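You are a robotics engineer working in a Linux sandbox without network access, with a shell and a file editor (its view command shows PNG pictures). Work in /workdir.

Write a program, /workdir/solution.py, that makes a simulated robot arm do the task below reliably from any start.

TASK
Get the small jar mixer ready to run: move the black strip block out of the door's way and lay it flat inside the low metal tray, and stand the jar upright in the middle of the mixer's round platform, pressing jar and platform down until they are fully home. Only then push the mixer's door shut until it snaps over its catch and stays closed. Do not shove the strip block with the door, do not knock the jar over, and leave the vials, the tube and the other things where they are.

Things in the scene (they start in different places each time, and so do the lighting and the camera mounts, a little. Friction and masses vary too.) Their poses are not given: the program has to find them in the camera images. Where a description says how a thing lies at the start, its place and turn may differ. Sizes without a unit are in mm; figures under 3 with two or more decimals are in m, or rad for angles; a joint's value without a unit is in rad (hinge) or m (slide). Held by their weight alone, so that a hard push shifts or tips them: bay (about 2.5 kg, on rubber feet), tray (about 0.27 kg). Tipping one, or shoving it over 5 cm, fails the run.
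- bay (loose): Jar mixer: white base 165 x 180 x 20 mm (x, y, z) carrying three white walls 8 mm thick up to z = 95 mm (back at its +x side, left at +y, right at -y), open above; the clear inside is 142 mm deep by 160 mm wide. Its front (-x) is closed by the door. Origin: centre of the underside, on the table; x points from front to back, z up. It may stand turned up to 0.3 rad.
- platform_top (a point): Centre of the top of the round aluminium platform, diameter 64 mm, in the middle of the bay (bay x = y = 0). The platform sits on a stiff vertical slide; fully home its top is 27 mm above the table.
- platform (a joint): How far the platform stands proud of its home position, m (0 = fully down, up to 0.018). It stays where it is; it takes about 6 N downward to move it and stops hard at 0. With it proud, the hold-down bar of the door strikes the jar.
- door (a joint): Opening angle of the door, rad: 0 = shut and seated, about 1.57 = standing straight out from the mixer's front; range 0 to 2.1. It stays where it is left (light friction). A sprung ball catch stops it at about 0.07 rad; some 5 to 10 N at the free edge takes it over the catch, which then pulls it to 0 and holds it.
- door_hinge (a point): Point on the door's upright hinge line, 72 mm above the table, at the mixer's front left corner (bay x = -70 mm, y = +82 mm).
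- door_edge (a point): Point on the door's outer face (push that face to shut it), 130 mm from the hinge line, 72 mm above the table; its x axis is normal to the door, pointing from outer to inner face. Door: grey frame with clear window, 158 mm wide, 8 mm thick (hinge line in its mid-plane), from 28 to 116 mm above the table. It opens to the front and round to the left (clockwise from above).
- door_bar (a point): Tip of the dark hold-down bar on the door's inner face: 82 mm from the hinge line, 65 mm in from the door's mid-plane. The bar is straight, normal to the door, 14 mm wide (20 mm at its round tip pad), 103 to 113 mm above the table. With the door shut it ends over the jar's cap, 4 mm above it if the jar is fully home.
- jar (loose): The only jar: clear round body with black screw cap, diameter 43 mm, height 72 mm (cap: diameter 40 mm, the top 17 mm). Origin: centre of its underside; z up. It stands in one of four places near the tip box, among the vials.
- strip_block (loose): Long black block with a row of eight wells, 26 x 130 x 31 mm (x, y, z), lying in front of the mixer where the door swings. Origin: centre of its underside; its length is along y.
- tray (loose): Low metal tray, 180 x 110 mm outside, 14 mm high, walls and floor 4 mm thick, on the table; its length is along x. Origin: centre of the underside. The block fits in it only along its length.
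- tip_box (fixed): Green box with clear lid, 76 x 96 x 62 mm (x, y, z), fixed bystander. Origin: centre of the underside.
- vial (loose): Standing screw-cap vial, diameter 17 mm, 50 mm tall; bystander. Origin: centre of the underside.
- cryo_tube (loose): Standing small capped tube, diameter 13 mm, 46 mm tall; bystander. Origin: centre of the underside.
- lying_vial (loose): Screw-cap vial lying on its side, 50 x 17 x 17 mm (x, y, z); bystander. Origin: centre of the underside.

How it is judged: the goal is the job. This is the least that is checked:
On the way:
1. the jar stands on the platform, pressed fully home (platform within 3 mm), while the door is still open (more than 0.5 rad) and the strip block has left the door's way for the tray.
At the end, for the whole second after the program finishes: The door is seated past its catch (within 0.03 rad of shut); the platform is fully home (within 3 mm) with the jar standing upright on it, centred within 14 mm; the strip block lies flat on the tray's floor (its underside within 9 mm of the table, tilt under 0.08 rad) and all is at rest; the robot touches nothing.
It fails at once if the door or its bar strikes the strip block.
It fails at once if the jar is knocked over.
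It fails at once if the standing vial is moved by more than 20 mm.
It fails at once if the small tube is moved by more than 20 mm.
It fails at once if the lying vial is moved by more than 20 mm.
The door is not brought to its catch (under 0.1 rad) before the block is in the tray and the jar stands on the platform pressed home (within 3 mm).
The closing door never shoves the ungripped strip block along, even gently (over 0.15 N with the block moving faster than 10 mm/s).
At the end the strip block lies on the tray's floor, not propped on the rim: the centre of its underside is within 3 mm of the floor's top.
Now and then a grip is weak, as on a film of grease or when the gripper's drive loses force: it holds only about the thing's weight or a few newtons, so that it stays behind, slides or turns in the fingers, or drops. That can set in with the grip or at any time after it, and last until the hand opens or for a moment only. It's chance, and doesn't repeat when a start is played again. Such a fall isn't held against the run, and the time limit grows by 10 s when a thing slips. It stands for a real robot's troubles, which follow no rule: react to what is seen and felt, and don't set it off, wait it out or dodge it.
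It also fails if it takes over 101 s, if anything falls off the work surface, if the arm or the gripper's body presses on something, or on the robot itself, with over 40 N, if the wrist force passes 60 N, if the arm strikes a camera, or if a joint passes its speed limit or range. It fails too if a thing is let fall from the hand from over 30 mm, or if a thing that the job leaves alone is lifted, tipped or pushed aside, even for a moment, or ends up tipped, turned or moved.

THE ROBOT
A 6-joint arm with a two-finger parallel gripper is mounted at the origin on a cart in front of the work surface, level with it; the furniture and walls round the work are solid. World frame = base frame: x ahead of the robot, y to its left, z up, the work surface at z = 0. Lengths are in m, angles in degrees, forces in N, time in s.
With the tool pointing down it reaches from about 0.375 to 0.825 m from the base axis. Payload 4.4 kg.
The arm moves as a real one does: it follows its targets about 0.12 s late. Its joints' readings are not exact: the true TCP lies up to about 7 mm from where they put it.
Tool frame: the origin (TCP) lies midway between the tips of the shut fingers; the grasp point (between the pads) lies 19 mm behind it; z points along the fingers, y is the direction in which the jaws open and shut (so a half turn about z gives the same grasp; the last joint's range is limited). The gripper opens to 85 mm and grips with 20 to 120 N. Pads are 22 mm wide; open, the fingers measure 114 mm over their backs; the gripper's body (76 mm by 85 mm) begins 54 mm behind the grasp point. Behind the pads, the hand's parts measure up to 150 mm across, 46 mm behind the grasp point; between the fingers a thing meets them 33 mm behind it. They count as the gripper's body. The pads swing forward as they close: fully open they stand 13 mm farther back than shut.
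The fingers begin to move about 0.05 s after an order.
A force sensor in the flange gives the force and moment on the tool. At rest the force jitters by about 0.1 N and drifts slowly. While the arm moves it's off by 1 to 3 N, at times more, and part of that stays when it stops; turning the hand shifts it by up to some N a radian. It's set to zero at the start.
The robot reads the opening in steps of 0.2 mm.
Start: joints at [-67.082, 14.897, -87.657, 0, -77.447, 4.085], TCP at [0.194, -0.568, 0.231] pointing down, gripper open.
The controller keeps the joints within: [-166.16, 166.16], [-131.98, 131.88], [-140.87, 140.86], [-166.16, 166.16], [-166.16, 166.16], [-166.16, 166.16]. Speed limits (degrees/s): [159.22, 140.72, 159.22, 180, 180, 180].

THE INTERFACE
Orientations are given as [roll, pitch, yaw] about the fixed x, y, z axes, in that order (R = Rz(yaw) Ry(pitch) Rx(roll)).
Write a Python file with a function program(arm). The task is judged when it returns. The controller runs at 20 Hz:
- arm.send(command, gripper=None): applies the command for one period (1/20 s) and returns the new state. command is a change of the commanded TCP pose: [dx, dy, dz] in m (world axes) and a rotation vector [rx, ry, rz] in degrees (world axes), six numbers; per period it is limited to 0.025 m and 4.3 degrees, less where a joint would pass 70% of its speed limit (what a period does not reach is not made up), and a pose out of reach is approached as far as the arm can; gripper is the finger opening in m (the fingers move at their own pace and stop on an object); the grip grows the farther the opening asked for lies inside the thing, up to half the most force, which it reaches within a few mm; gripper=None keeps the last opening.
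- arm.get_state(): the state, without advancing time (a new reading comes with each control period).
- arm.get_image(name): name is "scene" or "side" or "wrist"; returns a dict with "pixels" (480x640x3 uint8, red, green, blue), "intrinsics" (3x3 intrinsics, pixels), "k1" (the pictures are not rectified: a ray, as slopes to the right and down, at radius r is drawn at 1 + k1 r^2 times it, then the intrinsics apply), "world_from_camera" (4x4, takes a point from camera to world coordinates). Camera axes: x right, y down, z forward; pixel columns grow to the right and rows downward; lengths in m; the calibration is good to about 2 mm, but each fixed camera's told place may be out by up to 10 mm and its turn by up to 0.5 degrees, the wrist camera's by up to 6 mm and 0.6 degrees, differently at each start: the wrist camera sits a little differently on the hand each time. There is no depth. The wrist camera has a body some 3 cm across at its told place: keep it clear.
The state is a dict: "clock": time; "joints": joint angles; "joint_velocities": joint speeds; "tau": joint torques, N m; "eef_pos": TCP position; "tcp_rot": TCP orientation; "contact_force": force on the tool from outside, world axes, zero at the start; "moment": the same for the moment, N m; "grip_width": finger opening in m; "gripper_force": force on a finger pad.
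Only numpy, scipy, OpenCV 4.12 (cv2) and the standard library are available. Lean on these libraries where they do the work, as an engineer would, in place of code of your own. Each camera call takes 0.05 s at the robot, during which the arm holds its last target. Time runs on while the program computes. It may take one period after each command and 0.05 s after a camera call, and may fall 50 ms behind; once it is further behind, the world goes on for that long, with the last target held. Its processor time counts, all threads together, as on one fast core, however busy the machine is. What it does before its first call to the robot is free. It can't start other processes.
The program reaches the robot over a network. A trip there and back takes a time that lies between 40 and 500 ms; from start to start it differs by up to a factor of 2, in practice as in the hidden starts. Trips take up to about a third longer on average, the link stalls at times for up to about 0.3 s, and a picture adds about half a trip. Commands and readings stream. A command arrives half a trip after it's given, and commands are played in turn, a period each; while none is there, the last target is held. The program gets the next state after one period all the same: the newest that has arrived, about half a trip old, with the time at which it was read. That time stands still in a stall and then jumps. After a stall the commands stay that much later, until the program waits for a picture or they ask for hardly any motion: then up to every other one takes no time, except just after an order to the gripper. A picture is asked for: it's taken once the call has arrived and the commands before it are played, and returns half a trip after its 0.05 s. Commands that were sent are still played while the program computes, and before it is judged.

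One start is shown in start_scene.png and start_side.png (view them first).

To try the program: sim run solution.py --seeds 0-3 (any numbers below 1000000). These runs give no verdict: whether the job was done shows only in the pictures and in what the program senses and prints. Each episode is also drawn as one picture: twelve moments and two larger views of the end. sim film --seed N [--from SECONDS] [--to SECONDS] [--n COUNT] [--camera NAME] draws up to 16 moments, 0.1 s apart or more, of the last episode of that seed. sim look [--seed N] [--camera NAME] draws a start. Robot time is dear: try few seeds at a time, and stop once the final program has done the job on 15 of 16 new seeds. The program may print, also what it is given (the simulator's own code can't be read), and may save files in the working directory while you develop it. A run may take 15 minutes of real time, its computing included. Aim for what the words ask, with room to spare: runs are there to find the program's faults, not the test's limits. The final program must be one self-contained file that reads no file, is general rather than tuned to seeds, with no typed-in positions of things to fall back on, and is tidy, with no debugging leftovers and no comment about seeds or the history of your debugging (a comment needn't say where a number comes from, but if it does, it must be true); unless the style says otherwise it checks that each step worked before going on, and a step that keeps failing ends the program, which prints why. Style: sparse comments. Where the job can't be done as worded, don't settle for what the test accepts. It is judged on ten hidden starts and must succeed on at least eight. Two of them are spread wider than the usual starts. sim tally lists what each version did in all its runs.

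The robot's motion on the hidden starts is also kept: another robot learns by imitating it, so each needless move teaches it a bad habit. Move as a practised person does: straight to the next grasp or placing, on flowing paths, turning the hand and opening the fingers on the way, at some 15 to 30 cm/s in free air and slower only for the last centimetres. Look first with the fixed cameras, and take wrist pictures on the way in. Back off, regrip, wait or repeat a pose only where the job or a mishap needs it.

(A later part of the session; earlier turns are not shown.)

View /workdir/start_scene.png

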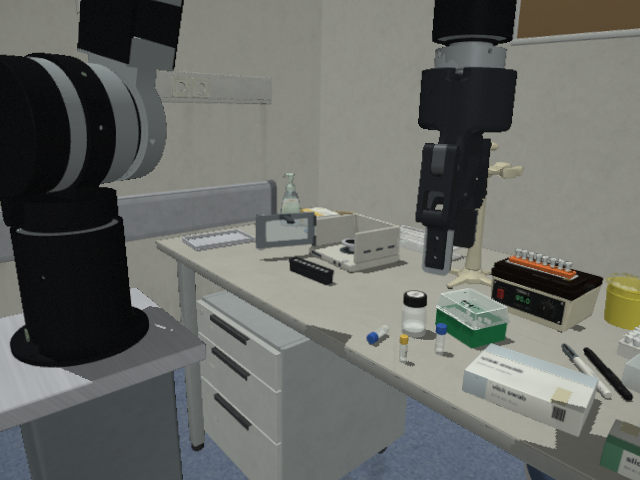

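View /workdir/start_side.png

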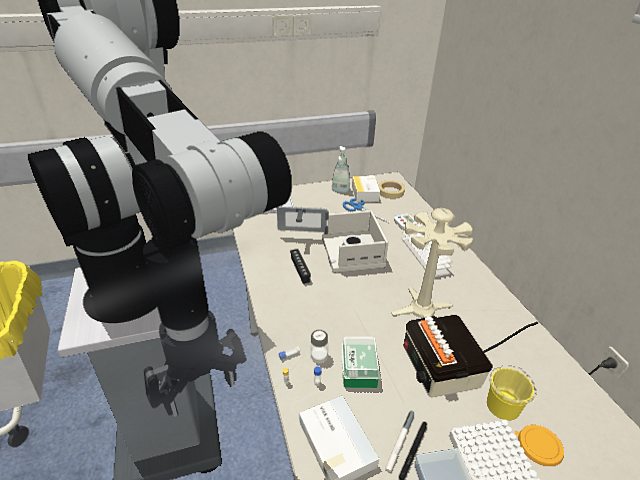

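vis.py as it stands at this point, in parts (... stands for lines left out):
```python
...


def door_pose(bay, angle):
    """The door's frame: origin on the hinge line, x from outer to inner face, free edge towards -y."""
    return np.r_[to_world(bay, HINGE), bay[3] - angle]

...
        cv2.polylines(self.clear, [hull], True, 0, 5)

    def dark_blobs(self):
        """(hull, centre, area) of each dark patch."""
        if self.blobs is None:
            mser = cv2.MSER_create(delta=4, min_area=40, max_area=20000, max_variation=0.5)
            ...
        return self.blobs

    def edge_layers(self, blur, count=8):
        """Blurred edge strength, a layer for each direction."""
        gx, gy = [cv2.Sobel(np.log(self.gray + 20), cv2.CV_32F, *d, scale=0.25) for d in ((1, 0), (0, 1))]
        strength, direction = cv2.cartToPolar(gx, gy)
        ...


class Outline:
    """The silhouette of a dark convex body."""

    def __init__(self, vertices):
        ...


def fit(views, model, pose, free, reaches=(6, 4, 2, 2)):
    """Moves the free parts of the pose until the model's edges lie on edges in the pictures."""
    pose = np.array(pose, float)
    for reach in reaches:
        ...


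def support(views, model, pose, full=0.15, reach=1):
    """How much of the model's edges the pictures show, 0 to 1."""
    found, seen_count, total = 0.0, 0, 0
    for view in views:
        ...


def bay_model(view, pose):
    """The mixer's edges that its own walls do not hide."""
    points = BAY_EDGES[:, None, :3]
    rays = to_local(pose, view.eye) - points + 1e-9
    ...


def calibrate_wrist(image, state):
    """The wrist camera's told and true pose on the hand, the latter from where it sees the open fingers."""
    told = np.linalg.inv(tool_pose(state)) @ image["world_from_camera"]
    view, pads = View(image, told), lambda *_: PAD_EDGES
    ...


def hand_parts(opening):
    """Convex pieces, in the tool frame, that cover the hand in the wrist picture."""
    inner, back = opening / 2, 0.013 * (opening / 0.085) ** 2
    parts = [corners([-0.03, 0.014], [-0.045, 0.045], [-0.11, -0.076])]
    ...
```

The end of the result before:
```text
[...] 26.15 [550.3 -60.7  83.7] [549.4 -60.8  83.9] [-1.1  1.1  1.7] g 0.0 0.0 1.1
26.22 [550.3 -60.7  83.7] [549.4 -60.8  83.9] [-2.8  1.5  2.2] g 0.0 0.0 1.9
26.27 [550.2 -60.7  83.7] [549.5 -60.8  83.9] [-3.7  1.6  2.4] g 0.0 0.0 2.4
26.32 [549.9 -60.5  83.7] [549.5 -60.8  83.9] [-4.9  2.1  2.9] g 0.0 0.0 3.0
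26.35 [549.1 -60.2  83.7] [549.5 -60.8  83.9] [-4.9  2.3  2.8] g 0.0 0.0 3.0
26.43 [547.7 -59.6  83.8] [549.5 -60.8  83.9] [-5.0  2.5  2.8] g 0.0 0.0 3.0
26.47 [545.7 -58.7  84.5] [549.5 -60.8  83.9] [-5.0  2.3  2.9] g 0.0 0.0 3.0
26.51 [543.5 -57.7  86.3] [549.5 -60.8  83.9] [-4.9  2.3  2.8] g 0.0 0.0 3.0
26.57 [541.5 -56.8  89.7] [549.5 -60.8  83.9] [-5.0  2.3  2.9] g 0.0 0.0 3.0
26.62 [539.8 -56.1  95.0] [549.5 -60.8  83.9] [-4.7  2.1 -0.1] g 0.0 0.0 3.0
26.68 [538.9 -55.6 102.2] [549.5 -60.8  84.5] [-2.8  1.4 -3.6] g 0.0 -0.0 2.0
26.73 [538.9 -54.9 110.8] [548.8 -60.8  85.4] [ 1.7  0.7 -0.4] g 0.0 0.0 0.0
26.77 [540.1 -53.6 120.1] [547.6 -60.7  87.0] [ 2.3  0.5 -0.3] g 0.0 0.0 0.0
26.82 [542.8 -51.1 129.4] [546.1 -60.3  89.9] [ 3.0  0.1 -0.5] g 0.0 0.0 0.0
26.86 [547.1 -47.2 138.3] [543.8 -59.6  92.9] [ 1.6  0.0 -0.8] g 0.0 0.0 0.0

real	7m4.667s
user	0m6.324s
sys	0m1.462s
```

```bash
cd /workdir; cat > solution.py <<'E'
"""Lays the strip block in the tray, presses the jar home on the mixer's platform and shuts the door.

Things are found by fitting their edges to the pictures: roughly in the fixed cameras, exactly in the wrist camera.
A pose is [x, y, z, yaw] in m and rad.
"""
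import itertools

import cv2
import numpy as np
from scipy.spatial.transform import Rotation

cv2.setNumThreads(1)

BLOCK_WIDTH = 0.026
JAR_HEIGHT, JAR_WIDTH, CAP_WIDTH, CAP_HEIGHT = 0.072, 0.043, 0.040, 0.017
TRAY_SIZE, TRAY_WALL = np.array([0.180, 0.110, 0.014]), 0.004
PLATFORM_HOME, PLATFORM_TRAVEL, PLATFORM_WIDTH = 0.027, 0.018, 0.064
HINGE = np.array([-0.070, 0.082, 0.0])
DOOR_WIDTH, DOOR_HALF, BAR_AT, BAR_LENGTH = 0.158, 0.004, 0.082, 0.065

PERIOD = 0.05
FAST, SLOW, TURN_SPEED = 0.28, 0.07, 1.25
OPEN, BLOCK_OPENING, JAR_OPENING = 0.085, 0.052, 0.064
BLOCK_GRASP, JAR_GRASP = 0.009, 0.042  # TCP height above the thing's underside
CARRY_HEIGHT = 0.16
HOME_FORCE = 12.0
DOWN = np.array([0, 0, -1.0])


class Failure(Exception):
    pass


# ---------------------------------------------------------------- geometry

def first(candidates):
    return next((c for c in candidates if c is not None), None)


def at(place, z, yaw):
    return np.array([place[0], place[1], z, yaw])


def turn(yaw):
    c, s = np.cos(yaw), np.sin(yaw)
    return np.array([[c, -s, 0], [s, c, 0], [0, 0, 1]])


def to_world(pose, points):
    return np.asarray(points) @ turn(pose[3]).T + pose[:3]


def to_local(pose, points):
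    return (np.asarray(points) - pose[:3]) @ turn(pose[3])


def nearest_half_turn(yaw, to):
    return to + (yaw - to + np.pi / 2) % np.pi - np.pi / 2


def corners(xs, ys, zs):
    return np.array(list(itertools.product(xs, ys, zs)), float)


def circle(diameter, z, n=24):
    a = np.linspace(0, 2 * np.pi, n, endpoint=False)
    return np.c_[diameter / 2 * np.cos(a), diameter / 2 * np.sin(a), np.full(n, z)]


def rectangle(hx, hy, z):
    return np.array([[hx, hy, z], [-hx, hy, z], [-hx, -hy, z], [hx, -hy, z]])


def edge_samples(starts, ends, sign=0, step=0.005):
    """Rows of [point, direction, sign]; sign 1 if the dark side of the edge is known, 0 if not."""
    starts, spans = np.asarray(starts, float), np.subtract(ends, starts)
    lengths = np.linalg.norm(spans, axis=1)
    counts = np.maximum(1, (lengths / step).astype(int))
    i = np.repeat(np.arange(len(counts)), counts)
    t = (np.arange(len(i)) - (np.cumsum(counts) - counts)[i] + 0.5) / counts[i]
    return np.c_[starts[i] + t[:, None] * spans[i], spans[i] / lengths[i, None], np.full(len(i), sign)]


def loop_samples(points, sign=0):
    return edge_samples(points, np.roll(points, -1, 0), sign)


def clearance(places, yaw, boxes, points):
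    """For each place, the gap seen from above between boxes centred there and the points; negative on overlap."""
    local = np.abs((points - np.reshape(places, (-1, 1, 3))) @ turn(yaw)[:, :2])
    beyond = local[:, :, None] - boxes
    return (np.linalg.norm(np.maximum(beyond, 0), axis=-1) + np.minimum(beyond.max(-1), 0)).min((1, 2))


def door_pose(bay, angle):
    """The door's frame: origin on the hinge line, x from outer to inner face, free edge towards -y."""
    return np.r_[to_world(bay, HINGE), bay[3] - angle]


# ---------------------------------------------------------------- pictures

class View:
    def __init__(self, image, world_from_camera=None):
        self.rgb = np.ascontiguousarray(image["pixels"])
        self.K, self.k1 = np.asarray(image["intrinsics"]), image["k1"]
        T = np.asarray(image["world_from_camera"] if world_from_camera is None else world_from_camera)
        self.R, self.eye = T[:3, :3], T[:3, 3]
        self.gray = cv2.GaussianBlur(cv2.cvtColor(self.rgb, cv2.COLOR_RGB2GRAY).astype(np.float32), (0, 0), 0.7)
        self.clear = np.zeros(self.gray.shape, np.uint8)
        self.clear[3:-3, 3:-3] = 1
        self.blobs = None
        self.hand = None

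    def project(self, points):
        c = (points - self.eye) @ self.R
        s = np.clip(c[..., :2] / np.maximum(c[..., 2:], 1e-3), -2, 2)
        return s * (1 + self.k1 * (s * s).sum(-1, keepdims=True)) * self.K[[0, 1], [0, 1]] + self.K[:2, 2]

    def on_plane(self, pixels, z):
        pixels = np.reshape(pixels, (-1, 1, 2)).astype(float)
        slopes = cv2.undistortPoints(pixels, self.K, np.array([self.k1, 0, 0, 0]))[:, 0]
        rays = np.c_[slopes, np.ones(len(slopes))] @ self.R.T
        return self.eye + rays * (z - self.eye[2]) / np.minimum(rays[:, 2:], -1e-3)

    @staticmethod
    def sample(layer, uv):
        grid = uv.reshape(-1, *uv.shape[-2:]).astype(np.float32)
        return cv2.remap(layer, grid, None, cv2.INTER_LINEAR).reshape(uv.shape[:-1])

    def hide(self, points):
        hull = cv2.convexHull(self.project(points).astype(np.int32))
        cv2.fillConvexPoly(self.clear, hull, 0)
        cv2.polylines(self.clear, [hull], True, 0, 5)

    def dark_blobs(self):
        """(hull, centre, area) of each dark patch."""
        if self.blobs is None:
            mser = cv2.MSER_create(delta=4, min_area=40, max_area=20000, max_variation=0.5)
            mser.setPass2Only(True)
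            regions, boxes = mser.detectRegions(np.where(self.clear, 255 - self.gray, 0).astype(np.uint8))
            distinct = {tuple(box // 2): region for box, region in zip(boxes, regions)}.values()
            hulls = [cv2.convexHull(region).astype(np.float32) for region in distinct]
            self.blobs = [(hull, (m["m10"] / m["m00"], m["m01"] / m["m00"]), m["m00"])
                          for hull, m in zip(hulls, map(cv2.moments, hulls)) if m["m00"] > 30]
        return self.blobs

    def edge_layers(self, blur, count=8):
        """Blurred edge strength, a layer for each direction."""
        gx, gy = [cv2.Sobel(np.log(self.gray + 20), cv2.CV_32F, *d, scale=0.25) for d in ((1, 0), (0, 1))]
        strength, direction = cv2.cartToPolar(gx, gy)
        strength = np.minimum(strength, 0.15) * self.clear
        return np.array([cv2.GaussianBlur(strength * np.cos(2 * (direction - a)), (0, 0), blur).clip(0)
                         for a in np.linspace(0, np.pi, count, endpoint=False, dtype=np.float32)])

    def profiles(self, pose, edges, reach):
        """Pixels, normals, relative brightness steps at offsets -reach..reach, and visibility of a model's edges."""
        points = to_world(pose, edges[:, :3])
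        uv = self.project(points)
        along = self.project(points + 1e-3 * edges[:, 3:6] @ turn(pose[3]).T) - uv
        normal = along[:, ::-1] * [1, -1] / (np.linalg.norm(along, axis=1, keepdims=True) + 1e-9)
        g = self.sample(self.gray, uv[:, None] + np.arange(-reach - 1, reach + 2)[:, None] * normal[:, None])
        step = (g[:, 2:] - g[:, :-2]) / (g.mean(1, keepdims=True) + 20)
        step = np.where(edges[:, 6:] == 0, np.abs(step), step)
        return uv, normal, step, self.sample(self.clear, uv) > 0


def fit(views, model, pose, free, reaches=(6, 4, 2, 2)):
    """Moves the free parts of the pose until the model's edges lie on edges in the pictures."""
    pose = np.array(pose, float)
    damping = np.diag(np.array([3e4, 3e4, 3e4, 1e2])[free])
    for reach in reaches:
        rows, gaps, weights = [], [], []
        for view in views:
            edges = model(view, pose)
            uv, normal, step, seen = view.profiles(pose, edges, reach + 1)
            offsets = np.arange(-reach, reach + 1)
            merit = (np.minimum(step, 0.3) + 0.2 * step)[:, 1:-1] * np.exp(-0.5 * (offsets / reach) ** 2)
            i, k = np.arange(len(uv)), merit.argmax(1)
            a, b, c = step[i, k], step[i, k + 1], step[i, k + 2]
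            gaps.append(offsets[k] + np.clip((c - a) / (2 * np.maximum(2 * b - a - c, 1e-6)), -1, 1))
            weights.append(seen * np.clip(b / 0.15, 0, 1) ** 2)
            moved = [view.project(to_world(pose + 1e-4 * np.eye(4)[j], edges[:, :3])) for j in free]
            rows.append(np.array([((m - uv) * normal).sum(1) / 1e-4 for m in moved]).T)
        J, gap, weight = np.vstack(rows), np.concatenate(gaps), np.concatenate(weights)
        change = np.zeros(len(free))
        for scale in (reach, reach / 2, 0.7, 0.7):
            w = weight / (1 + ((gap - J @ change) / scale) ** 2)
            change = np.linalg.solve(J.T * w @ J + damping, J.T * w @ gap)
        pose[free] += change
    return pose


def support(views, model, pose, full=0.15, reach=1):
    """How much of the model's edges the pictures show, 0 to 1."""
    found, visible, total = 0.0, 0, 0
    for view in views:
        _, _, step, seen = view.profiles(pose, model(view, pose), reach)
        found += np.clip(step.max(1) / full, 0, 1)[seen].sum()
        visible, total = visible + seen.sum(), total + len(seen)
    return found / max(visible, 0.5 * total / len(views))


def search(view, model, centre, half_span, yaws, step, keep=4):
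    """Support and pose of the best fit of a model, from a grid of places round a centre and of turns."""
    offsets = corners(*[np.arange(-h, h + 1e-6, step) for h in half_span], [0])
    layers = view.edge_layers(0.4 * step * view.K[0, 0] / np.linalg.norm(view.eye - centre))
    scores = np.zeros((len(yaws), len(offsets)))
    for i, yaw in enumerate(yaws):
        pose = np.r_[centre, yaw]
        edges = model(view, pose)[::3]
        normal = view.profiles(pose, edges, 0)[1]
        layer = np.round(np.arctan2(normal[:, 1], normal[:, 0]) / np.pi * len(layers)).astype(int) % len(layers)
        uv = view.project(to_world(pose, edges[:, :3]) + offsets[:, None])
        u, v = np.clip(uv, 0, np.array(view.gray.shape[::-1]) - 1).astype(int).transpose(2, 0, 1)
        scores[i] = layers[layer, v, u].mean(1)
    fits = []
    for _ in range(keep):
        i, j = np.unravel_index(scores.argmax(), scores.shape)
        scores[max(0, i - 1):i + 2, np.linalg.norm(offsets - offsets[j], axis=1) < 1.5 * step] = 0
        pose = fit([view], model, np.r_[centre + offsets[j], yaws[i]], [0, 1, 3])
        fits.append((support([view], model, pose), pose))
    return max(fits, key=lambda f: f[0])


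# ---------------------------------------------------------------- the things
# A model gives a thing's edges for a view and a pose. Rounded edges make outlines a little smaller than the things.

class Outline:
    """The silhouette of a dark convex body."""

    def __init__(self, vertices):
        self.vertices = vertices

    def __call__(self, view, pose):
        uv = view.project(to_world(pose, self.vertices)).astype(np.float32)
        return loop_samples(self.vertices[cv2.convexHull(uv, returnPoints=False)[:, 0]], 1)


def rigid(edges):
    return lambda view, pose: edges


BLOCK = Outline(corners([-0.0123, 0.0123], [-0.064, 0.064], [0.001, 0.030]))
HELD_BLOCK = Outline(corners([-0.0127, 0.0127], [-0.0645, 0.0645], [0.001, 0.030]))
CAP = Outline(np.vstack([circle(0.039, JAR_HEIGHT - CAP_HEIGHT), circle(0.039, JAR_HEIGHT)]))
LABEL = rigid(loop_samples(circle(0.0286, JAR_HEIGHT), 1))
MAT = Outline(circle(0.046, 0.0))
DOOR_SLAB = Outline(corners([-0.0035, 0.0035], [-0.157, 0], [0.029, 0.1145]))
DOOR_BAR = Outline(corners([0.008, 0.063], [-BAR_AT - 0.0065, -BAR_AT + 0.0065], [0.104, 0.112]))
TRAY = rigid(np.vstack([loop_samples(rectangle(*r)) for r in
                        ((0.0895, 0.0545, 0.0135), (0.0865, 0.0515, 0.0135), (0.086, 0.051, TRAY_WALL))]))
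OPEN_PADS = rigid(edge_samples(*zip(
    ((0.011, -0.048, -0.0165), (0.011, -0.044, -0.0165)), ((0.011, 0.044, -0.0165), (0.011, 0.049, -0.0165)),
    ((0.006, -0.0427, -0.013), (-0.007, -0.0427, -0.013)), ((-0.007, 0.0427, -0.013), (0.006, 0.0427, -0.013)),
    ((-0.011, -0.0427, -0.019), (-0.011, -0.0427, -0.04)), ((-0.011, 0.0427, -0.03), (-0.011, 0.0427, -0.019))),
    sign=1, step=0.001))
BAY_HULL = corners([-0.083, 0.083], [-0.09, 0.09], [0, 0.095])
BAY_BOXES = np.array([[[-0.064, 0.081, 0.02], [0.08, 0.087, 0.093]], [[-0.064, -0.087, 0.02], [0.08, -0.081, 0.093]],
                      [[0.073, -0.087, 0.02], [0.079, 0.087, 0.093]], [[-0.08, -0.087, 0], [0.08, 0.087, 0.019]]])
BAY_EDGES = edge_samples(*zip(
    *[((-0.06, side * y, z), (0.07, side * y, z))
      for side in (-1, 1) for y, z in ((0.08, 0.02), (0.0805, 0.094), (0.0875, 0.094), (0.09, 0))],
    *[((x, -0.078, z), (x, 0.078, z)) for x, z in ((0.072, 0.02), (0.0725, 0.094), (0.0795, 0.094), (-0.0815, 0.019))],
    *[((-0.064, y, 0.025), (-0.064, y, 0.09)) for y in (-0.084, 0.084)]))

# Half sizes, seen from above in the hand's frame, and the rims they must keep clear of.
HAND_BOXES = np.array([[0.038, 0.043], [0.02, 0.068]])
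BLOCK_BOXES = np.array([[0.065, 0.013]])
FINGER_BOXES = np.array([[0.012, JAR_OPENING / 2 + 0.014]])
DOOR_RIM = np.vstack([loop_samples(rectangle(DOOR_HALF, DOOR_WIDTH / 2, 0) - [0, DOOR_WIDTH / 2, 0]),
                      loop_samples(rectangle(BAR_LENGTH / 2, 0.01, 0) + [BAR_LENGTH / 2, -BAR_AT, 0])])[:, :3]
WALL_RIM = edge_samples([[-0.064, 0.084, 0], [0.076, 0.084, 0], [0.076, -0.084, 0]],
                        [[0.076, 0.084, 0], [0.076, -0.084, 0], [-0.064, -0.084, 0]])[:, :3]


def bay_model(view, pose):
    """The mixer's edges that its own walls do not hide."""
    points = BAY_EDGES[:, None, :3]
    rays = to_local(pose, view.eye) - points + 1e-9
    t = (BAY_BOXES.transpose(1, 0, 2)[:, None] - points) / rays
    enter, leave = t.min(0).max(-1), t.max(0).min(-1)
    return BAY_EDGES[~((enter < leave) & (enter > 0)).any(1)]


def door_model(view, pose):
    return np.vstack([DOOR_SLAB(view, pose), DOOR_BAR(view, pose)])


def hand_parts(opening):
    """Convex pieces, in the tool frame, that cover the hand in the wrist picture."""
    inner, back = opening / 2, 0.013 * (opening / OPEN) ** 2
    parts = [corners([-0.03, 0.014], [-0.045, 0.045], [-0.11, -0.076])]
    for side in (-1, 1):
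        parts.append(corners([-0.011, 0.011], [side * inner, side * (inner + 0.009)], [-back, -back - 0.04]))
        parts.append(np.vstack([corners([-0.016, 0.016], [side * (inner + 0.004), side * (inner + 0.026)], [-back - 0.034]),
                                corners([-0.018, 0.018], [side * 0.018, side * 0.075], [-0.085, -0.11])]))
    return parts


def find_dark(view, model, z, turns=False, near=None, within=0.06):
    """Fits (support, pose), best first, of the model's silhouette to dark blobs in front of the robot."""
    middle = z + model.vertices[:, 2].mean()
    matches = []
    for hull, pixel, area in view.dark_blobs():
        centre = view.on_plane(pixel, middle)[0, :2]
        if centre[0] < 0.31 or np.linalg.norm(centre) > 0.825:
            continue
        if near is not None and np.linalg.norm(centre - near[:2]) > within:
            continue
        pose = at(centre, z, 0.0)
        if turns:
            flat = view.on_plane(hull, middle)[:, :2].astype(np.float32)
            dx, dy = cv2.fitLine(flat, cv2.DIST_L2, 0, 0.01, 0.01)[:2, 0]
            pose[3] = np.arctan2(-dx, dy)
        expected = cv2.convexHull(view.project(to_world(pose, model.vertices)).astype(np.float32))
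        shared = cv2.intersectConvexConvex(expected, hull)[0]
        matches.append((shared / (cv2.contourArea(expected) + area - shared), pose))
    found, tried = [], []
    for overlap, pose in sorted(matches, key=lambda m: -m[0]):
        if overlap > 0.45 and len(tried) < 8 and all(np.linalg.norm(pose[:2] - t) > 0.01 for t in tried):
            tried.append(pose[:2])
            pose = fit([view], model, pose, [0, 1, 3] if turns else [0, 1])
            found.append((support([view], model, pose, full=0.35), pose))
    return sorted(found, key=lambda f: -f[0])


def find_block(view, z=0.0, **where):
    for score, pose in find_dark(view, BLOCK, z, True, **where):
        if score > 0.5:
            starts = [np.r_[to_world(pose, [0, slide, 0]), pose[3]] for slide in (0, -0.01, 0.01, -0.02, 0.02)]
            fits = [fit([view], BLOCK, start, [0, 1, 3], (5, 3, 2)) for start in starts]
            scores = [support([view], BLOCK, f, full=0.35) for f in fits]
            if max(scores) > 0.7:
                return fits[np.argmax(scores)]
    return None


def find_jar(view, z=0.0, **where):
    """The cap of the standing jar is a dark ring round a white label."""
    for score, pose in find_dark(view, CAP, z, **where):
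        label, ring = [view.sample(view.gray, view.project(to_world(pose, circle(d, JAR_HEIGHT)))) for d in (0.016, 0.035)]
        if score > 0.55 and np.median(label) > 1.4 * np.percentile(ring, 25) + 10:
            return pose
    return None


def find_bay(view, block):
    """The block lies in front of the mixer."""
    return search(view, bay_model, block[:3] + [0.16, 0.06, 0], (0.07, 0.12), np.arange(-0.56, 0.57, 0.08), 0.008)


def find_door(views, bay, angles):
    best = max(angles, key=lambda a: support(views, door_model, door_pose(bay, a), 0.3, 2))
    pose = fit(views, door_model, door_pose(bay, best), [3])
    return support(views, door_model, pose, 0.3), bay[3] - pose[3]


def find_metal_patch(view, centre, half_span, yaws, cell=0.005):
    """The pose at which a tray-sized patch is slightly bluer than the table round it."""
    k = 26
    xs, ys = [c + np.arange(-h - k * cell, h + k * cell, cell) for c, h in zip(centre, half_span)]
    uv = view.project(np.stack(np.broadcast_arrays(xs[:, None], ys, TRAY_SIZE[2] / 2), -1))
    red, blue = [view.sample(cv2.blur(view.rgb[..., c].astype(np.float32), (3, 3)), uv) + 10 for c in (0, 2)]
    seen = view.sample(view.clear, uv) > 0
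    tint, light = np.log(blue / red), red + blue
    tint -= np.percentile(tint[seen], 25)
    bluer = np.interp(tint, [0.02, 0.06, 0.27, 0.33], [0, 1, 1, 0])
    shine = np.interp(light / np.percentile(light[seen], 75), [0.3, 0.45, 0.9], [0, 0.7, 1])
    inside, outside = [(seen * m).astype(np.float32) for m in (2 * bluer * shine - 1, bluer)]
    kernel = np.stack(np.broadcast_arrays(*np.ogrid[-k:k + 1, -k:k + 1], 0), -1) * cell
    scores = []
    for yaw in yaws:
        beyond = (np.abs(kernel @ turn(yaw)) - TRAY_SIZE / 2)[..., :2].max(-1)
        patch, ring = [m.astype(np.float32) / np.float32(m.sum()) for m in (beyond < 0, (beyond > 0.004) & (beyond < 0.03))]
        scores.append((cv2.filter2D(inside, -1, patch) - 1.2 * cv2.filter2D(outside, -1, ring))[k:-k, k:-k])
    n, i, j = np.unravel_index(np.argmax(scores), np.shape(scores))
    return np.array([xs[i + k], ys[j + k], 0, yaws[n]])


def find_tray(view, expected):
    """Support and pose of the tray in a wrist picture: by its colour, or else by its edges round the expected place."""
    rough = find_metal_patch(view, view.hand, (0.13, 0.18), np.arange(0, np.pi, 0.13))
    found = search(view, TRAY, rough[:3], (0.012, 0.012), rough[3] + np.arange(-0.16, 0.17, 0.08), 0.006)
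    if found[0] < 0.78:
        other = search(view, TRAY, expected[:3], (0.07, 0.07), np.arange(0, np.pi, 0.08), 0.007)
        found = max(found, other, key=lambda f: f[0])
    return found


def calibrate_wrist(image, state):
    """The wrist camera's told and true pose on the hand, the latter from where it sees the open fingers."""
    tool = np.eye(4)
    tool[:3, :3] = Rotation.from_euler("xyz", state["tcp_rot"], degrees=True).as_matrix()
    tool[:3, 3] = state["eef_pos"]
    told = np.linalg.inv(tool) @ image["world_from_camera"]
    views, steps = [View(image, told)], np.linspace(-0.006, 0.006, 7)
    shifts = map(np.array, itertools.product(steps, steps, [-0.003, 0.003], [0]))
    shift = fit(views, OPEN_PADS, max(shifts, key=lambda s: support(views, OPEN_PADS, s, 0.4, 3)), [0, 1, 2])
    if support(views, OPEN_PADS, shift, 0.3) < 0.5:
        raise Failure("the wrist camera does not see the fingers")
    true = told.copy()
    true[:3, 3] -= shift[:3]
    return told, true


# ---------------------------------------------------------------- the arm

class Hand:
    """Streams smooth moves of the downward-pointing hand."""

    def __init__(self, arm):
        self.arm = arm
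        self.state = arm.get_state()
        self.pose = np.r_[self.place, np.radians(self.state["tcp_rot"][2])]
        self.opening = OPEN
        self.held_width = None
        self.rest = np.array(self.state["contact_force"])
        self.told, self.true = calibrate_wrist(arm.get_image("wrist"), self.state)

    @property
    def place(self):
        return np.array(self.state["eef_pos"])

    def resistance(self, direction):
        return (self.rest - self.state["contact_force"]) @ direction

    def step(self, pose=None):
        if self.held_width is not None:
            # The pads swing forward as they squeeze, so the full grip builds up only as the hand moves off.
            self.opening = self.held_width - np.clip(1.2 * (self.held_width - self.opening), 0.0007, 0.012)
        change = np.zeros(4) if pose is None else pose - self.pose
        self.state = self.arm.send(np.r_[change[:3], 0, 0, np.degrees(change[3])], gripper=self.opening)
        self.pose = self.pose + change

    def path(self, legs, blend=0.4):
        """Poses, a period apart, along legs (pose, speed), with corners and ends rounded off."""
        poses, times = [self.pose], [0.0]
        for pose, speed in legs:
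            change = pose - poses[-1]
            times.append(times[-1] + max(np.linalg.norm(change[:3]) / speed, abs(change[3]) / TURN_SPEED, 1e-3))
            poses.append(pose)
        window = np.hanning(round(blend / PERIOD) + 3)[1:-1]
        t = np.arange(PERIOD - blend, times[-1] + blend + PERIOD, PERIOD)
        return np.transpose([np.convolve(np.interp(t, times, p), window / window.sum(), "valid") for p in np.transpose(poses)])

    def follow(self, poses, stop_on_contact=False):
        """Returns False if the load is lost on the way. Unexpected resistance ends the program."""
        for pose in poses:
            change = pose - self.pose
            self.step(pose)
            heading = change[:3] / (np.linalg.norm(change[:3]) + 1e-9)
            if self.resistance(heading) > 30:
                self.step(np.r_[self.place - 0.002 * heading, pose[3]])
                if stop_on_contact:
                    break
                raise Failure("the hand ran into something")
            if self.held_width is not None and self.state["grip_width"] < self.held_width - 0.005:
                for share in (0.8, 0.55, 0.3, 0.1):
                    self.step(self.pose + share * change)
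                return False
        return True

    def move(self, *legs, stop_on_contact=False):
        return self.follow(self.path(legs), stop_on_contact)

    def lower(self, distance, speed, force, floor=-np.inf):
        """Feels its way down; tells whether it met the force, or reached the floor height, within the distance."""
        for _ in range(round(distance / speed / PERIOD) + 8):
            if self.resistance(DOWN) > force or self.place[2] < floor:
                self.step(at(self.pose, max(self.pose[2], self.place[2] - 0.0005), self.pose[3]))
                return True
            stride, clock = min(speed * PERIOD, distance), self.state["clock"]
            distance -= stride
            self.step(self.pose - [0, 0, stride, 0])
            for _ in range(10):  # no pressing on while the readings stall
                if self.state["clock"] > clock:
                    break
                self.step()
        return False

    def grip(self, width):
        """Closes on a thing of about this width, a second time if the grip is feeble; tells whether it is held."""
        for _ in range(2):
            for i in range(34):
                self.opening = width - (0.0012 if i < 18 else 0.006)
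                self.step(self.pose + [0, 0, 0.0006 * (i < 5), 0])
                if self.state["gripper_force"] > 12:
                    break
            if not -0.004 < self.state["grip_width"] - width < 0.008:
                return False
            if self.state["gripper_force"] > 12:
                self.held_width = self.state["grip_width"]
                return True
            self.release(width + 0.02)
            self.move((self.pose - [0, 0, 0.003, 0], SLOW))
        return False

    def release(self, opening):
        free = min(self.state["grip_width"] + 0.003, opening - 0.001)
        self.opening, self.held_width = opening, None
        for _ in range(40):
            self.step()
            if self.state["grip_width"] > free:
                return
        raise Failure("the fingers do not open")

    def look(self):
        """A wrist picture with the hand masked out."""
        image = self.arm.get_image("wrist")
        self.state = self.arm.get_state()
        self.rest = np.array(self.state["contact_force"])
        tool = image["world_from_camera"] @ np.linalg.inv(self.told)
        view = View(image, tool @ self.true)
        view.hand = np.r_[tool[:3, 3], np.arctan2(tool[1, 0], tool[0, 0])]
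        for part in hand_parts(self.state["grip_width"]):
            view.hide(part @ tool[:3, :3].T + tool[:3, 3])
        return view


# ---------------------------------------------------------------- the job

class Job:
    """Each step returns None once it is seen to have worked, or else what went wrong."""

    def __init__(self, arm):
        self.arm = arm
        self.hand = Hand(arm)
        self.camera_shift = {"side": np.zeros(3), "scene": np.zeros(3)}
        self.start_views = {name: self.fixed_view(name) for name in self.camera_shift}
        self.block = first(map(find_block, self.start_views.values()))
        self.jar = self.bay = self.door = self.tray = None
        self.extra_push = 0.0
        if self.block is None:
            raise Failure("the fixed cameras do not show the strip block")

    def run(self):
        for step, aim in ((self.move_block, "lay the strip block in the tray"),
                          (self.seat_jar, "stand the jar on the platform and press it home"),
                          (self.shut_door, "shut the door")):
            for _ in range(4):
                trouble = step()
                if trouble is None:
                    break
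                print(f"Trying to {aim}: {trouble}")
            else:
                raise Failure(f"could not {aim}")

    def fixed_view(self, name):
        view = View(self.arm.get_image(name))
        view.eye = view.eye + self.camera_shift[name]
        return view

    def find_afresh(self, find):
        return first(find(self.fixed_view(name)) for name in self.camera_shift)

    def travel(self, target):
        here = self.hand.pose
        rise = [(at(here, 0.15, here[3]), FAST)] if here[2] < 0.14 else []
        self.hand.move(*rise, (target, FAST))

    def survey(self, view):
        """Aligns the fixed cameras on the block, then finds the jar, the mixer, its door and roughly the tray."""
        for name, fixed in self.start_views.items():
            seen = find_block(fixed, near=self.block)
            if seen is not None:
                self.camera_shift[name] = self.block[:3] - seen[:3]
                fixed.eye = fixed.eye + self.camera_shift[name]
        side, scene = self.start_views["side"], self.start_views["scene"]
        self.jar = find_jar(side)
        score, bay = find_bay(side, self.block)
        if score < 0.75:
            raise Failure("the mixer was not found")
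        self.bay = fit([side, view], bay_model, bay, [0, 1, 3])
        score, self.door = find_door([scene, side, view], self.bay, np.arange(0.5, 2.15, 0.04))
        if score < 0.3:
            raise Failure("the open door was not found")
        scene.hide(to_world(self.block, BLOCK.vertices))
        self.hide_mixer(scene)
        door_side = self.bay[:3] + [-0.1, 0.36, 0]
        self.tray = find_metal_patch(scene, door_side, (0.18, 0.22), np.arange(-0.45, 0.46, 0.15))

    def hide_mixer(self, view):
        view.hide(to_world(self.bay, BAY_HULL))
        view.hide(to_world(door_pose(self.bay, self.door), DOOR_SLAB.vertices))

    def track_door(self, views, span=0.15):
        score, angle = find_door(views, self.bay, self.door + np.arange(-span, span + 0.01, 0.03))
        if score > 0.45:
            self.door = angle

    def obstacles(self, door=None):
        pose = door_pose(self.bay, self.door if door is None else door)
        return np.vstack([to_world(pose, DOOR_RIM), to_world(self.bay, WALL_RIM)])

    @staticmethod
    def check_hold(view, model, held, twist=0.0):
        """Where the load is in the hand's frame, and how far its height is in doubt after a slip."""
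        starts = [np.r_[to_world(view.hand, held + [slide, 0, -drop]), view.hand[3] + twist]
                  for drop in (0, 0.008, 0.016, 0.024) for slide in (0, -0.006, 0.006)]
        start = max(starts, key=lambda pose: support([view], model, pose, 0.4, 4))
        pose = fit([view], model, start, [0, 1, 2], (8, 6, 4, 2, 2))
        if support([view], model, pose, 0.3) < 0.35:
            return held, 0.02
        slid = abs(pose[2] - view.hand[2] - held[2])
        if slid > 0.0035:
            return to_local(view.hand, pose[:3]), 0.002 + slid / 5
        pose = fit([view], model, at(pose, view.hand[2] + held[2], pose[3]), [0, 1], (4, 3, 2))
        return to_local(view.hand, pose[:3]), 0.0

    # ------------------------------------------------------------ block

    def move_block(self):
        hand = self.hand
        easy_yaw = np.arctan2(self.block[1], self.block[0]) - (1.3 if self.bay is None else 0.9)
        view = self.look_at_block(easy_yaw)
        if view is not None and self.swing_door_off_tray():
            view = self.look_at_block(easy_yaw)
        if view is None:
            return "the wrist camera does not see the block"

        grasp = self.choose_block_grasp(nearest_half_turn(self.block[3] + np.pi / 2, easy_yaw))
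        hand.opening = BLOCK_OPENING
        hand.move((grasp + [0, 0, 0.13, 0], FAST), (grasp + [0, 0, 0.025, 0], 0.22), (grasp, SLOW))
        if not hand.grip(BLOCK_WIDTH):
            hand.release(BLOCK_OPENING)
            return "the fingers did not close on the block"
        if hand.held_width > BLOCK_WIDTH + 0.003:
            hand.release(BLOCK_OPENING)
            self.travel(at(grasp, 0.15, grasp[3]))
            raise Failure("the block has fallen on its side")
        held = to_local(at(grasp, hand.place[2], grasp[3]), self.block[:3])
        lift = self.lift_clear_of_bar(grasp)
        hover = at(self.tray, CARRY_HEIGHT + 0.015, -0.2)
        if not hand.move((lift, 0.17), (at(lift, CARRY_HEIGHT, grasp[3]), FAST), (hover, FAST)):
            return self.after_dropping_block()

        view = hand.look()
        held, doubt = self.check_hold(view, HELD_BLOCK, held, np.pi / 2)
        if not self.locate_tray(view, held):
            return self.after_dropping_block()
        gap, place = self.choose_place(held)
        room = gap > 0.005
        if not self.set_block_down(place if room else at(lift, self.block[2] - held[2], grasp[3]), held, doubt):
            return self.after_dropping_block()
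        if not room:
            return "the door leaves the hand no room over the tray"
        return None if self.block_in_tray(hand.look()) else "the block does not lie flat in the tray"

    def look_at_block(self, easy_yaw):
        self.hand.opening = OPEN
        self.travel(at(self.block, 0.19, nearest_half_turn(self.block[3] + np.pi / 2, easy_yaw)))
        view = self.hand.look()
        block = find_block(view, self.block[2], near=self.block, within=0.3)
        if block is None:
            self.block = first([self.find_afresh(find_block), self.block])
            return None
        self.block = block
        if self.bay is None:
            self.survey(view)
        else:
            self.track_door([view, self.fixed_view("scene")], 0.45)
        return view

    def swing_door_off_tray(self):
        """Swings the door part of the way in if it stands over the tray; tells whether it did."""
        angle, centred = self.door, np.zeros(3)
        if angle < 1.35 or self.choose_place(centred)[0] > 0.015:
            return False
        while angle > 1.35 and self.choose_place(centred, angle)[0] < 0.025:
            angle -= 0.1
        end, back = self.push_pose(angle), self.push_pose(angle + 0.08)
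        self.hand.opening = 0.0
        self.hand.move(*self.door_sweep(angle + 0.06, 0.08), (end, 0.03))
        self.hand.move((back + [0, 0, 0.025, 0], 0.15), (at(end, 0.15, end[3]), FAST))
        self.door = angle
        return True

    def choose_block_grasp(self, yaw):
        """As near the block's middle as leaves the hand clear of the mixer."""
        shifts = corners(np.arange(-0.04, 0.041, 0.005), [0], [0])
        places = to_world(at(self.block, self.block[2] + BLOCK_GRASP, yaw), shifts)
        gaps = clearance(places, yaw, HAND_BOXES, self.obstacles())
        i = np.argmax(np.minimum(gaps, 0.012) - 0.1 * np.abs(shifts[:, 0]))
        if gaps[i] < 0:
            raise Failure("the block lies too near the mixer to be gripped")
        return np.r_[places[i], yaw]

    def lift_clear_of_bar(self, grasp):
        """The pose with the block just lower than the door's bar, moved aside if it would rise too near it."""
        shifts = corners(*[np.arange(-0.03, 0.031, 0.005)] * 2, [0])
        gaps = clearance(self.block[:3] + shifts, grasp[3], BLOCK_BOXES, self.obstacles())
        shift = shifts[np.argmax(np.minimum(gaps, 0.025) - 0.3 * np.linalg.norm(shifts, axis=1))]
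        return grasp + [*shift[:2], 0.055, 0]

    def after_dropping_block(self):
        self.block = at(self.hand.place, 0, self.hand.pose[3] - np.pi / 2)
        self.hand.release(OPEN)
        return "the block slipped from the fingers"

    def locate_tray(self, view, held):
        """Places the tray exactly, from higher up if need be; False if the block is lost meanwhile."""
        hand = self.hand
        for _ in range(3):
            view.hide(to_world(view.hand, held + corners([-0.066, 0.066], [-0.014, 0.014], [0, 0.031])))
            self.track_door([view])
            self.hide_mixer(view)
            score, tray = find_tray(view, self.tray)
            if score > 0.7:
                self.tray = tray
                return True
            towards = (self.tray + self.bay + [-0.12, 0.3, 0, 0]) / 2
            if not hand.move((at((towards + hand.pose) / 2, hand.pose[2] + 0.06, hand.pose[3] + 0.3), FAST)):
                return False
            view = hand.look()
        raise Failure("the tray was not found")

    def choose_place(self, held, door=None):
        """The gap to the door and the hand pose for laying the block as near the tray's middle as the door allows."""
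        tray = at(self.tray, TRAY_WALL, nearest_half_turn(self.tray[3], 0))
        points = self.obstacles(door)
        points = points[np.argsort(np.linalg.norm(points - tray[:3], axis=1))[:60]]
        offsets = corners(np.arange(-0.012, 0.013, 0.006), np.arange(-0.03, 0.031, 0.005), [0])
        choices = []
        for twist in np.arange(-0.3, 0.31, 0.15):
            extent = np.abs(turn(twist)[:2, :2]) @ BLOCK_BOXES[0]
            fitting = offsets[(np.abs(offsets[:, :2]) + extent < TRAY_SIZE[:2] / 2 - TRAY_WALL - 0.007).all(1)]
            yaw, blocks = tray[3] + twist, to_world(tray, fitting)
            hands = blocks - turn(yaw) @ held
            gaps = np.minimum(clearance(blocks, yaw, BLOCK_BOXES, points), clearance(hands, yaw, HAND_BOXES, points))
            worth = np.minimum(gaps, 0.027) - 0.1 * np.linalg.norm(fitting, axis=1) - 0.01 * abs(twist)
            choices += [(w, gap, np.r_[place, yaw]) for w, gap, place in zip(worth, gaps, hands)]
        return max(choices, key=lambda c: c[0])[1:]

    def set_block_down(self, place, held, doubt):
        hand = self.hand
        above = place + [0, 0, 0.0005 + doubt, 0]
        if not hand.move((at(place, CARRY_HEIGHT - 0.005, place[3]), FAST), (above + [0, 0, 0.025, 0], 0.2), (above, SLOW)):
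            return False
        hand.lower(0.002 + 2 * doubt, 0.003 + doubt / 8, 4, place[2] + 0.0015 - doubt)
        hand.release(BLOCK_WIDTH + 0.014)
        hand.move((place + [0, 0, 0.04, 0], 0.15), (at(place, 0.15, place[3]), FAST))
        self.block = np.r_[to_world(place, held), place[3] - np.pi / 2]
        return True

    def block_in_tray(self, view):
        block = find_block(view, TRAY_WALL, near=self.block, within=0.15)
        if block is None:
            return False
        self.block = block
        self.track_door([view])
        return (np.abs(to_local(self.tray, to_world(block, BLOCK.vertices)))[:, :2] < TRAY_SIZE[:2] / 2 - TRAY_WALL).all()

    # ------------------------------------------------------------ jar

    def seat_jar(self):
        hand = self.hand
        if self.jar is None:
            self.jar = self.find_afresh(find_jar)
        if self.jar is None:
            return "the fixed cameras do not show the jar standing"
        hand.opening = JAR_OPENING
        self.travel(at(self.jar, 0.16, self.bay[3]))
        view = hand.look()
        self.jar = self.locate_jar(view)
        if self.jar is None:
            return "the wrist camera does not see the jar standing"

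        grasp = at(self.jar, self.jar[2] + JAR_GRASP, self.choose_jar_yaw(view))
        hand.move((grasp + [0, 0, 0.06, 0], FAST), (grasp + [0, 0, 0.025, 0], 0.17), (grasp, SLOW))
        if not hand.grip(CAP_WIDTH):
            hand.release(JAR_OPENING)
            return "the fingers did not close on the jar"
        held = np.array([0, 0, self.jar[2] - hand.place[2]])
        hover = at(to_world(self.bay, [-0.035, -0.015, 0]), JAR_GRASP + 0.135, self.bay[3])
        top = at(grasp + 0.15 * (hover - grasp), hover[2], grasp[3])
        if not hand.move((at(grasp, hover[2] - 0.05, grasp[3]), 0.2), (top, FAST), (hover, FAST)):
            return self.after_dropping_jar()

        view = hand.look()
        held, doubt = self.check_hold(view, LABEL, held)
        view.hide(to_world(view.hand, held + np.vstack([circle(JAR_WIDTH + 0.003, z) for z in (0, JAR_HEIGHT)])))
        if hand.state["grip_width"] < hand.held_width - 0.005:
            return self.after_dropping_jar()
        proud = self.locate_platform(view)
        home = np.r_[to_world(self.bay, [0, 0, PLATFORM_HOME] - held), self.bay[3]]
        touch = home + [0, 0, proud + doubt + 0.004, 0]
        if not hand.move((touch + [0, 0, 0.05, 0], FAST), (touch + [0, 0, 0.012, 0], 0.17), (touch, SLOW),
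                         (home + [0, 0, 0.002 + doubt, 0], 0.03), stop_on_contact=True):
            return self.after_dropping_jar()
        pressed = self.press_home(0.01 + 2 * doubt, proud)
        hand.release(JAR_OPENING)
        aside = to_world(self.bay, [-0.02, 0.02, 0])
        hand.move((at(hand.pose, 0.115, self.bay[3]), 0.2), (at(aside, 0.16, self.bay[3]), FAST))

        self.jar = at(self.bay, PLATFORM_HOME, 0)
        self.jar = self.locate_jar(hand.look())
        if self.jar is None:
            return "the jar does not stand on the platform"
        if np.linalg.norm(self.jar[:2] - self.bay[:2]) > 0.008:
            return "the jar stands off centre"
        return None if pressed and self.jar[2] < PLATFORM_HOME + 0.007 else "the platform did not go home"

    def locate_jar(self, view):
        """The standing jar near where it is expected, on the table or in the mixer."""
        jar = first(find_jar(view, z, near=self.jar, within=0.2) for z in (self.jar[2], PLATFORM_HOME + 0.008, 0.0))
        if jar is None:
            return None
        if (np.abs(to_local(self.bay, jar[:3]))[:2] > BAY_HULL[-1, :2]).any():
            return fit([view], CAP, at(jar, 0, 0), [0, 1])
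        return fit([view], LABEL, jar, [0, 1, 2], (4, 3, 2, 2))

    def after_dropping_jar(self):
        self.jar = at(self.hand.place, 0, 0)
        self.hand.release(JAR_OPENING)
        return "the jar slipped from the fingers"

    def choose_jar_yaw(self, view):
        """The turn of the hand, near its present one, that keeps the fingers clear of the coloured bystanders."""
        _, saturation, value = cv2.split(cv2.cvtColor(cv2.blur(view.rgb, (3, 3)), cv2.COLOR_RGB2HSV))
        coloured = 3 * np.argwhere(((saturation > 110) & (value > 30) & (view.clear > 0))[::3, ::3])[:, ::-1]
        walls = self.obstacles()
        things = np.vstack([walls] + [view.on_plane(coloured, z) for z in (0.03, 0.05) if len(coloured)])
        now = self.hand.pose[3]
        yaw = max(now + np.arange(-0.8, 0.81, 0.1),
                  key=lambda y: min(clearance(self.jar[:3], y, FINGER_BOXES, things)[0], 0.018) - 0.005 * abs(y - now))
        if clearance(self.jar[:3], yaw, FINGER_BOXES, walls)[0] < 0.005:
            raise Failure("the jar stands too near the mixer's walls to be gripped")
        return yaw

    def locate_platform(self, view):
        """Places the mixer exactly by the dark mat on its platform; returns how proud the platform stands."""
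        found = find_dark(view, MAT, PLATFORM_HOME + PLATFORM_TRAVEL / 2, near=self.bay, within=0.04)
        if not found or found[0][0] < 0.6:
            raise Failure("the platform was not found")
        mat = fit([view], MAT, found[0][1], [0, 1, 2], (2, 2, 2))
        bay = fit([view], bay_model, at(mat, 0, self.bay[3]), [3])
        self.bay = fit([view], bay_model, bay, [0, 1, 3], (2, 2))
        return np.clip(mat[2] - PLATFORM_HOME, 0, PLATFORM_TRAVEL)

    def press_home(self, distance, proud):
        """Presses until the platform's hard stop is felt, gripping afresh if the jar slides in the fingers."""
        hand = self.hand
        for _ in range(3):
            if hand.lower(distance, 0.004, HOME_FORCE):
                return True
            hand.release(JAR_OPENING)
            hand.move((at(hand.pose, PLATFORM_HOME + JAR_GRASP + proud / 2, hand.pose[3]), SLOW))
            if not hand.grip(CAP_WIDTH):
                break
            hand.move((hand.pose + [0, 0, 0.003, 0], SLOW))  # lets go of the load that closing puts on the jar
            distance = proud + 0.014
        return False

    # ------------------------------------------------------------ door

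    def push_pose(self, angle):
        """Shut fingers against the door's outer face.

        The catch can need more force than it takes to slide the mixer, so there they push close to the
        free edge and stroke downward, which presses the mixer onto its feet."""
        radius = np.interp(angle, [0.2, 1.2], [0.147, 0.125])
        height = np.interp(angle, [-0.04, 0.09], [0.076, 0.101])
        return at(to_world(door_pose(self.bay, angle), [-DOOR_HALF - 0.0096, -radius, 0]), height, self.bay[3])

    def door_sweep(self, angle, speed):
        """Legs that bring the fingers down behind the door and swing it to the angle."""
        start = self.push_pose(self.door + 0.22)
        arc = np.linspace(max(self.door + 0.06, angle), angle, 16)
        return [(start + [0, 0, 0.045, 0], FAST), (start, 0.15)] + [(self.push_pose(a), speed) for a in arc]

    def shut_door(self):
        hand = self.hand
        hand.opening = 0.0
        inward, seated = turn(self.bay[3])[:, 0], self.push_pose(-self.extra_push)
        path = hand.path([*self.door_sweep(0.16, 0.16), (self.push_pose(0.09), SLOW), (seated, 0.045)])
        hand.follow(path[:-10])
        hand.follow(path[-10:], stop_on_contact=True)
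        for _ in range(30):
            short = (hand.pose[:3] - hand.place) @ inward
            if short < 0.0008 or hand.resistance(inward) > np.interp(short, [0.002, 0.004, 0.005], [4, 12, 30]):
                break
            hand.step()
        back = at(self.push_pose(0.09), hand.pose[2], seated[3])
        over = at(to_world(self.bay, [-0.07, -0.02, 0]), 0.17, back[3])
        hand.move((back, 0.08), (at(back, 0.135, back[3]), 0.2), (over, FAST))

        view = hand.look()
        bay = search(view, bay_model, self.bay[:3], (0.008, 0.008), self.bay[3] + np.arange(-0.04, 0.09, 0.04), 0.004)[1]
        bay = fit([view], bay_model, bay, [0, 1, 2, 3], (2, 2))
        angle = find_door([view], bay, np.arange(0, 0.4, 0.02))[1]
        door = fit([view], door_model, door_pose(bay, angle), [0, 1, 3], (3, 2, 2))
        self.bay, self.door = at(bay, 0, bay[3]), bay[3] - door[3]
        if support([view], door_model, door, 0.3) < 0.45:
            self.door = find_door([self.fixed_view("side")], self.bay, np.arange(0, 2.15, 0.04))[1]
            return "the door is not seen at the mixer's front"
        if self.door > 0.018:
            self.extra_push += 0.012
            return f"it still stands {self.door:.3f} rad open"
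        return None


def program(arm):
    try:
        Job(arm).run()
        print("Done: block in the tray, jar pressed home, door shut.")
    except Failure as failure:
        print(f"Stopped: {failure}")
E
sed -i 's/PLATFORM_HOME, PLATFORM_TRAVEL, PLATFORM_WIDTH = 0.027, 0.018, 0.064/PLATFORM_HOME, PLATFORM_TRAVEL = 0.027, 0.018/' solution.py
cat > t6.py <<'E'
import pickle,time,re
from solution import *
np.set_printoptions(precision=3,suppress=True,linewidth=200)
ref=dict(zip(('scene','side'),pickle.load(open('data/s5.pkl','rb'))[:2]))
sift=cv2.SIFT_create(1500);cl=cv2.createCLAHE(2,(4,4))
def feat(rgb): return sift.detectAndCompute(cl.apply(cv2.cvtColor(rgb,cv2.COLOR_RGB2GRAY)),None)
RF={n:feat(ref[n]['pixels']) for n in ref}
def mk(n,f):
    rgb=cv2.imread(f)[...,::-1].copy();k,d=feat(rgb);k0,d0=RF[n]
    m=[a for a,b in cv2.BFMatcher().knnMatch(d0,d,k=2) if a.distance<.75*b.distance]
    p0=np.float32([k0[a.queryIdx].pt for a in m]);p1=np.float32([k[a.trainIdx].pt for a in m])
    v0=View(ref[n]);P=v0.on_plane(p0,.03);ok=(P[:,0]>.35)&(P[:,0]<1.05)&(abs(P[:,1])<.9)&(np.linalg.norm(p0-p1,axis=1)<45)
    K=v0.K;ray=lambda p:(lambda r:r/np.linalg.norm(r,axis=1,keepdims=True))(np.c_[p,np.ones(len(p))]@np.linalg.inv(K).T)
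    _,inl=cv2.estimateAffinePartial2D(p0[ok],p1[ok],ransacReprojThreshold=4);inl=inl[:,0]>0
    R=Rotation.align_vectors(ray(p0[ok][inl]),ray(p1[ok][inl]))[0].as_matrix()
    T=ref[n]['world_from_camera'].copy();T[:3,:3]=T[:3,:3]@R
    return View(dict(ref[n],pixels=rgb),T)
def draw(im,v,model,pose,col):
    for u in v.project(to_world(pose,model(v,pose)[::2,:3])): cv2.circle(im,tuple((u*8).astype(int)),5,col,-1,cv2.LINE_AA,3)
tiles=[]
for l in open('looks.txt'):
    w=l.split();si,sc=mk('side',w[2]),mk('scene',w[4])
    b=find_block(si);b0=find_block(sc,near=b,within=.12);j=find_jar(si)
    if b is None: print(w[0],'NO BLOCK',find_block(sc));continue
    if b0 is not None: sc.eye=sc.eye+b[:3]-b0[:3]
    q,bay=find_bay(si,b);qd,a=find_door([si,sc],bay,np.arange(.5,2.15,.04))
    for p in (to_world(bay,BAY_HULL),to_world(door_pose(bay,a),DOOR_SLAB.vertices),to_world(b,BLOCK.vertices)): sc.hide(p)
    tr=find_metal_patch(sc,bay[:3]+[-.1,.36,0],(.18,.22),np.arange(-.45,.46,.15))
    J=Job.__new__(Job);J.bay,J.door,J.tray,J.block=bay,a,tr,b
    print(w[0],b0 is not None,'jar',None if j is None else j[:2],'bay %.2f'%q,bay[[0,1,3]],'blk',to_local(bay,b[:3])[:2],'door %.2f %.2f'%(qd,a),'tray',tr[[0,1,3]],'gap %.3f'%J.choose_place(np.zeros(3))[0])
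    i1,i0=si.rgb[...,::-1].copy(),sc.rgb[...,::-1].copy()
    if j is not None: draw(i1,si,CAP,j,(0,0,255))
    draw(i1,si,door_model,door_pose(bay,a),(0,255,0));draw(i0,sc,TRAY,tr,(0,0,255))
    tiles.append(np.vstack([i1[185:385,240:430],i0[205:285,150:340]]))
while len(tiles)%40: tiles.append(tiles[0]*0)
for k,n in ((0,'a'),(40,'b')): cv2.imwrite(n+'.png',np.vstack([np.hstack(tiles[k+i:k+i+10]) for i in range(0,40,10)]))
E
python3 t6.py
```

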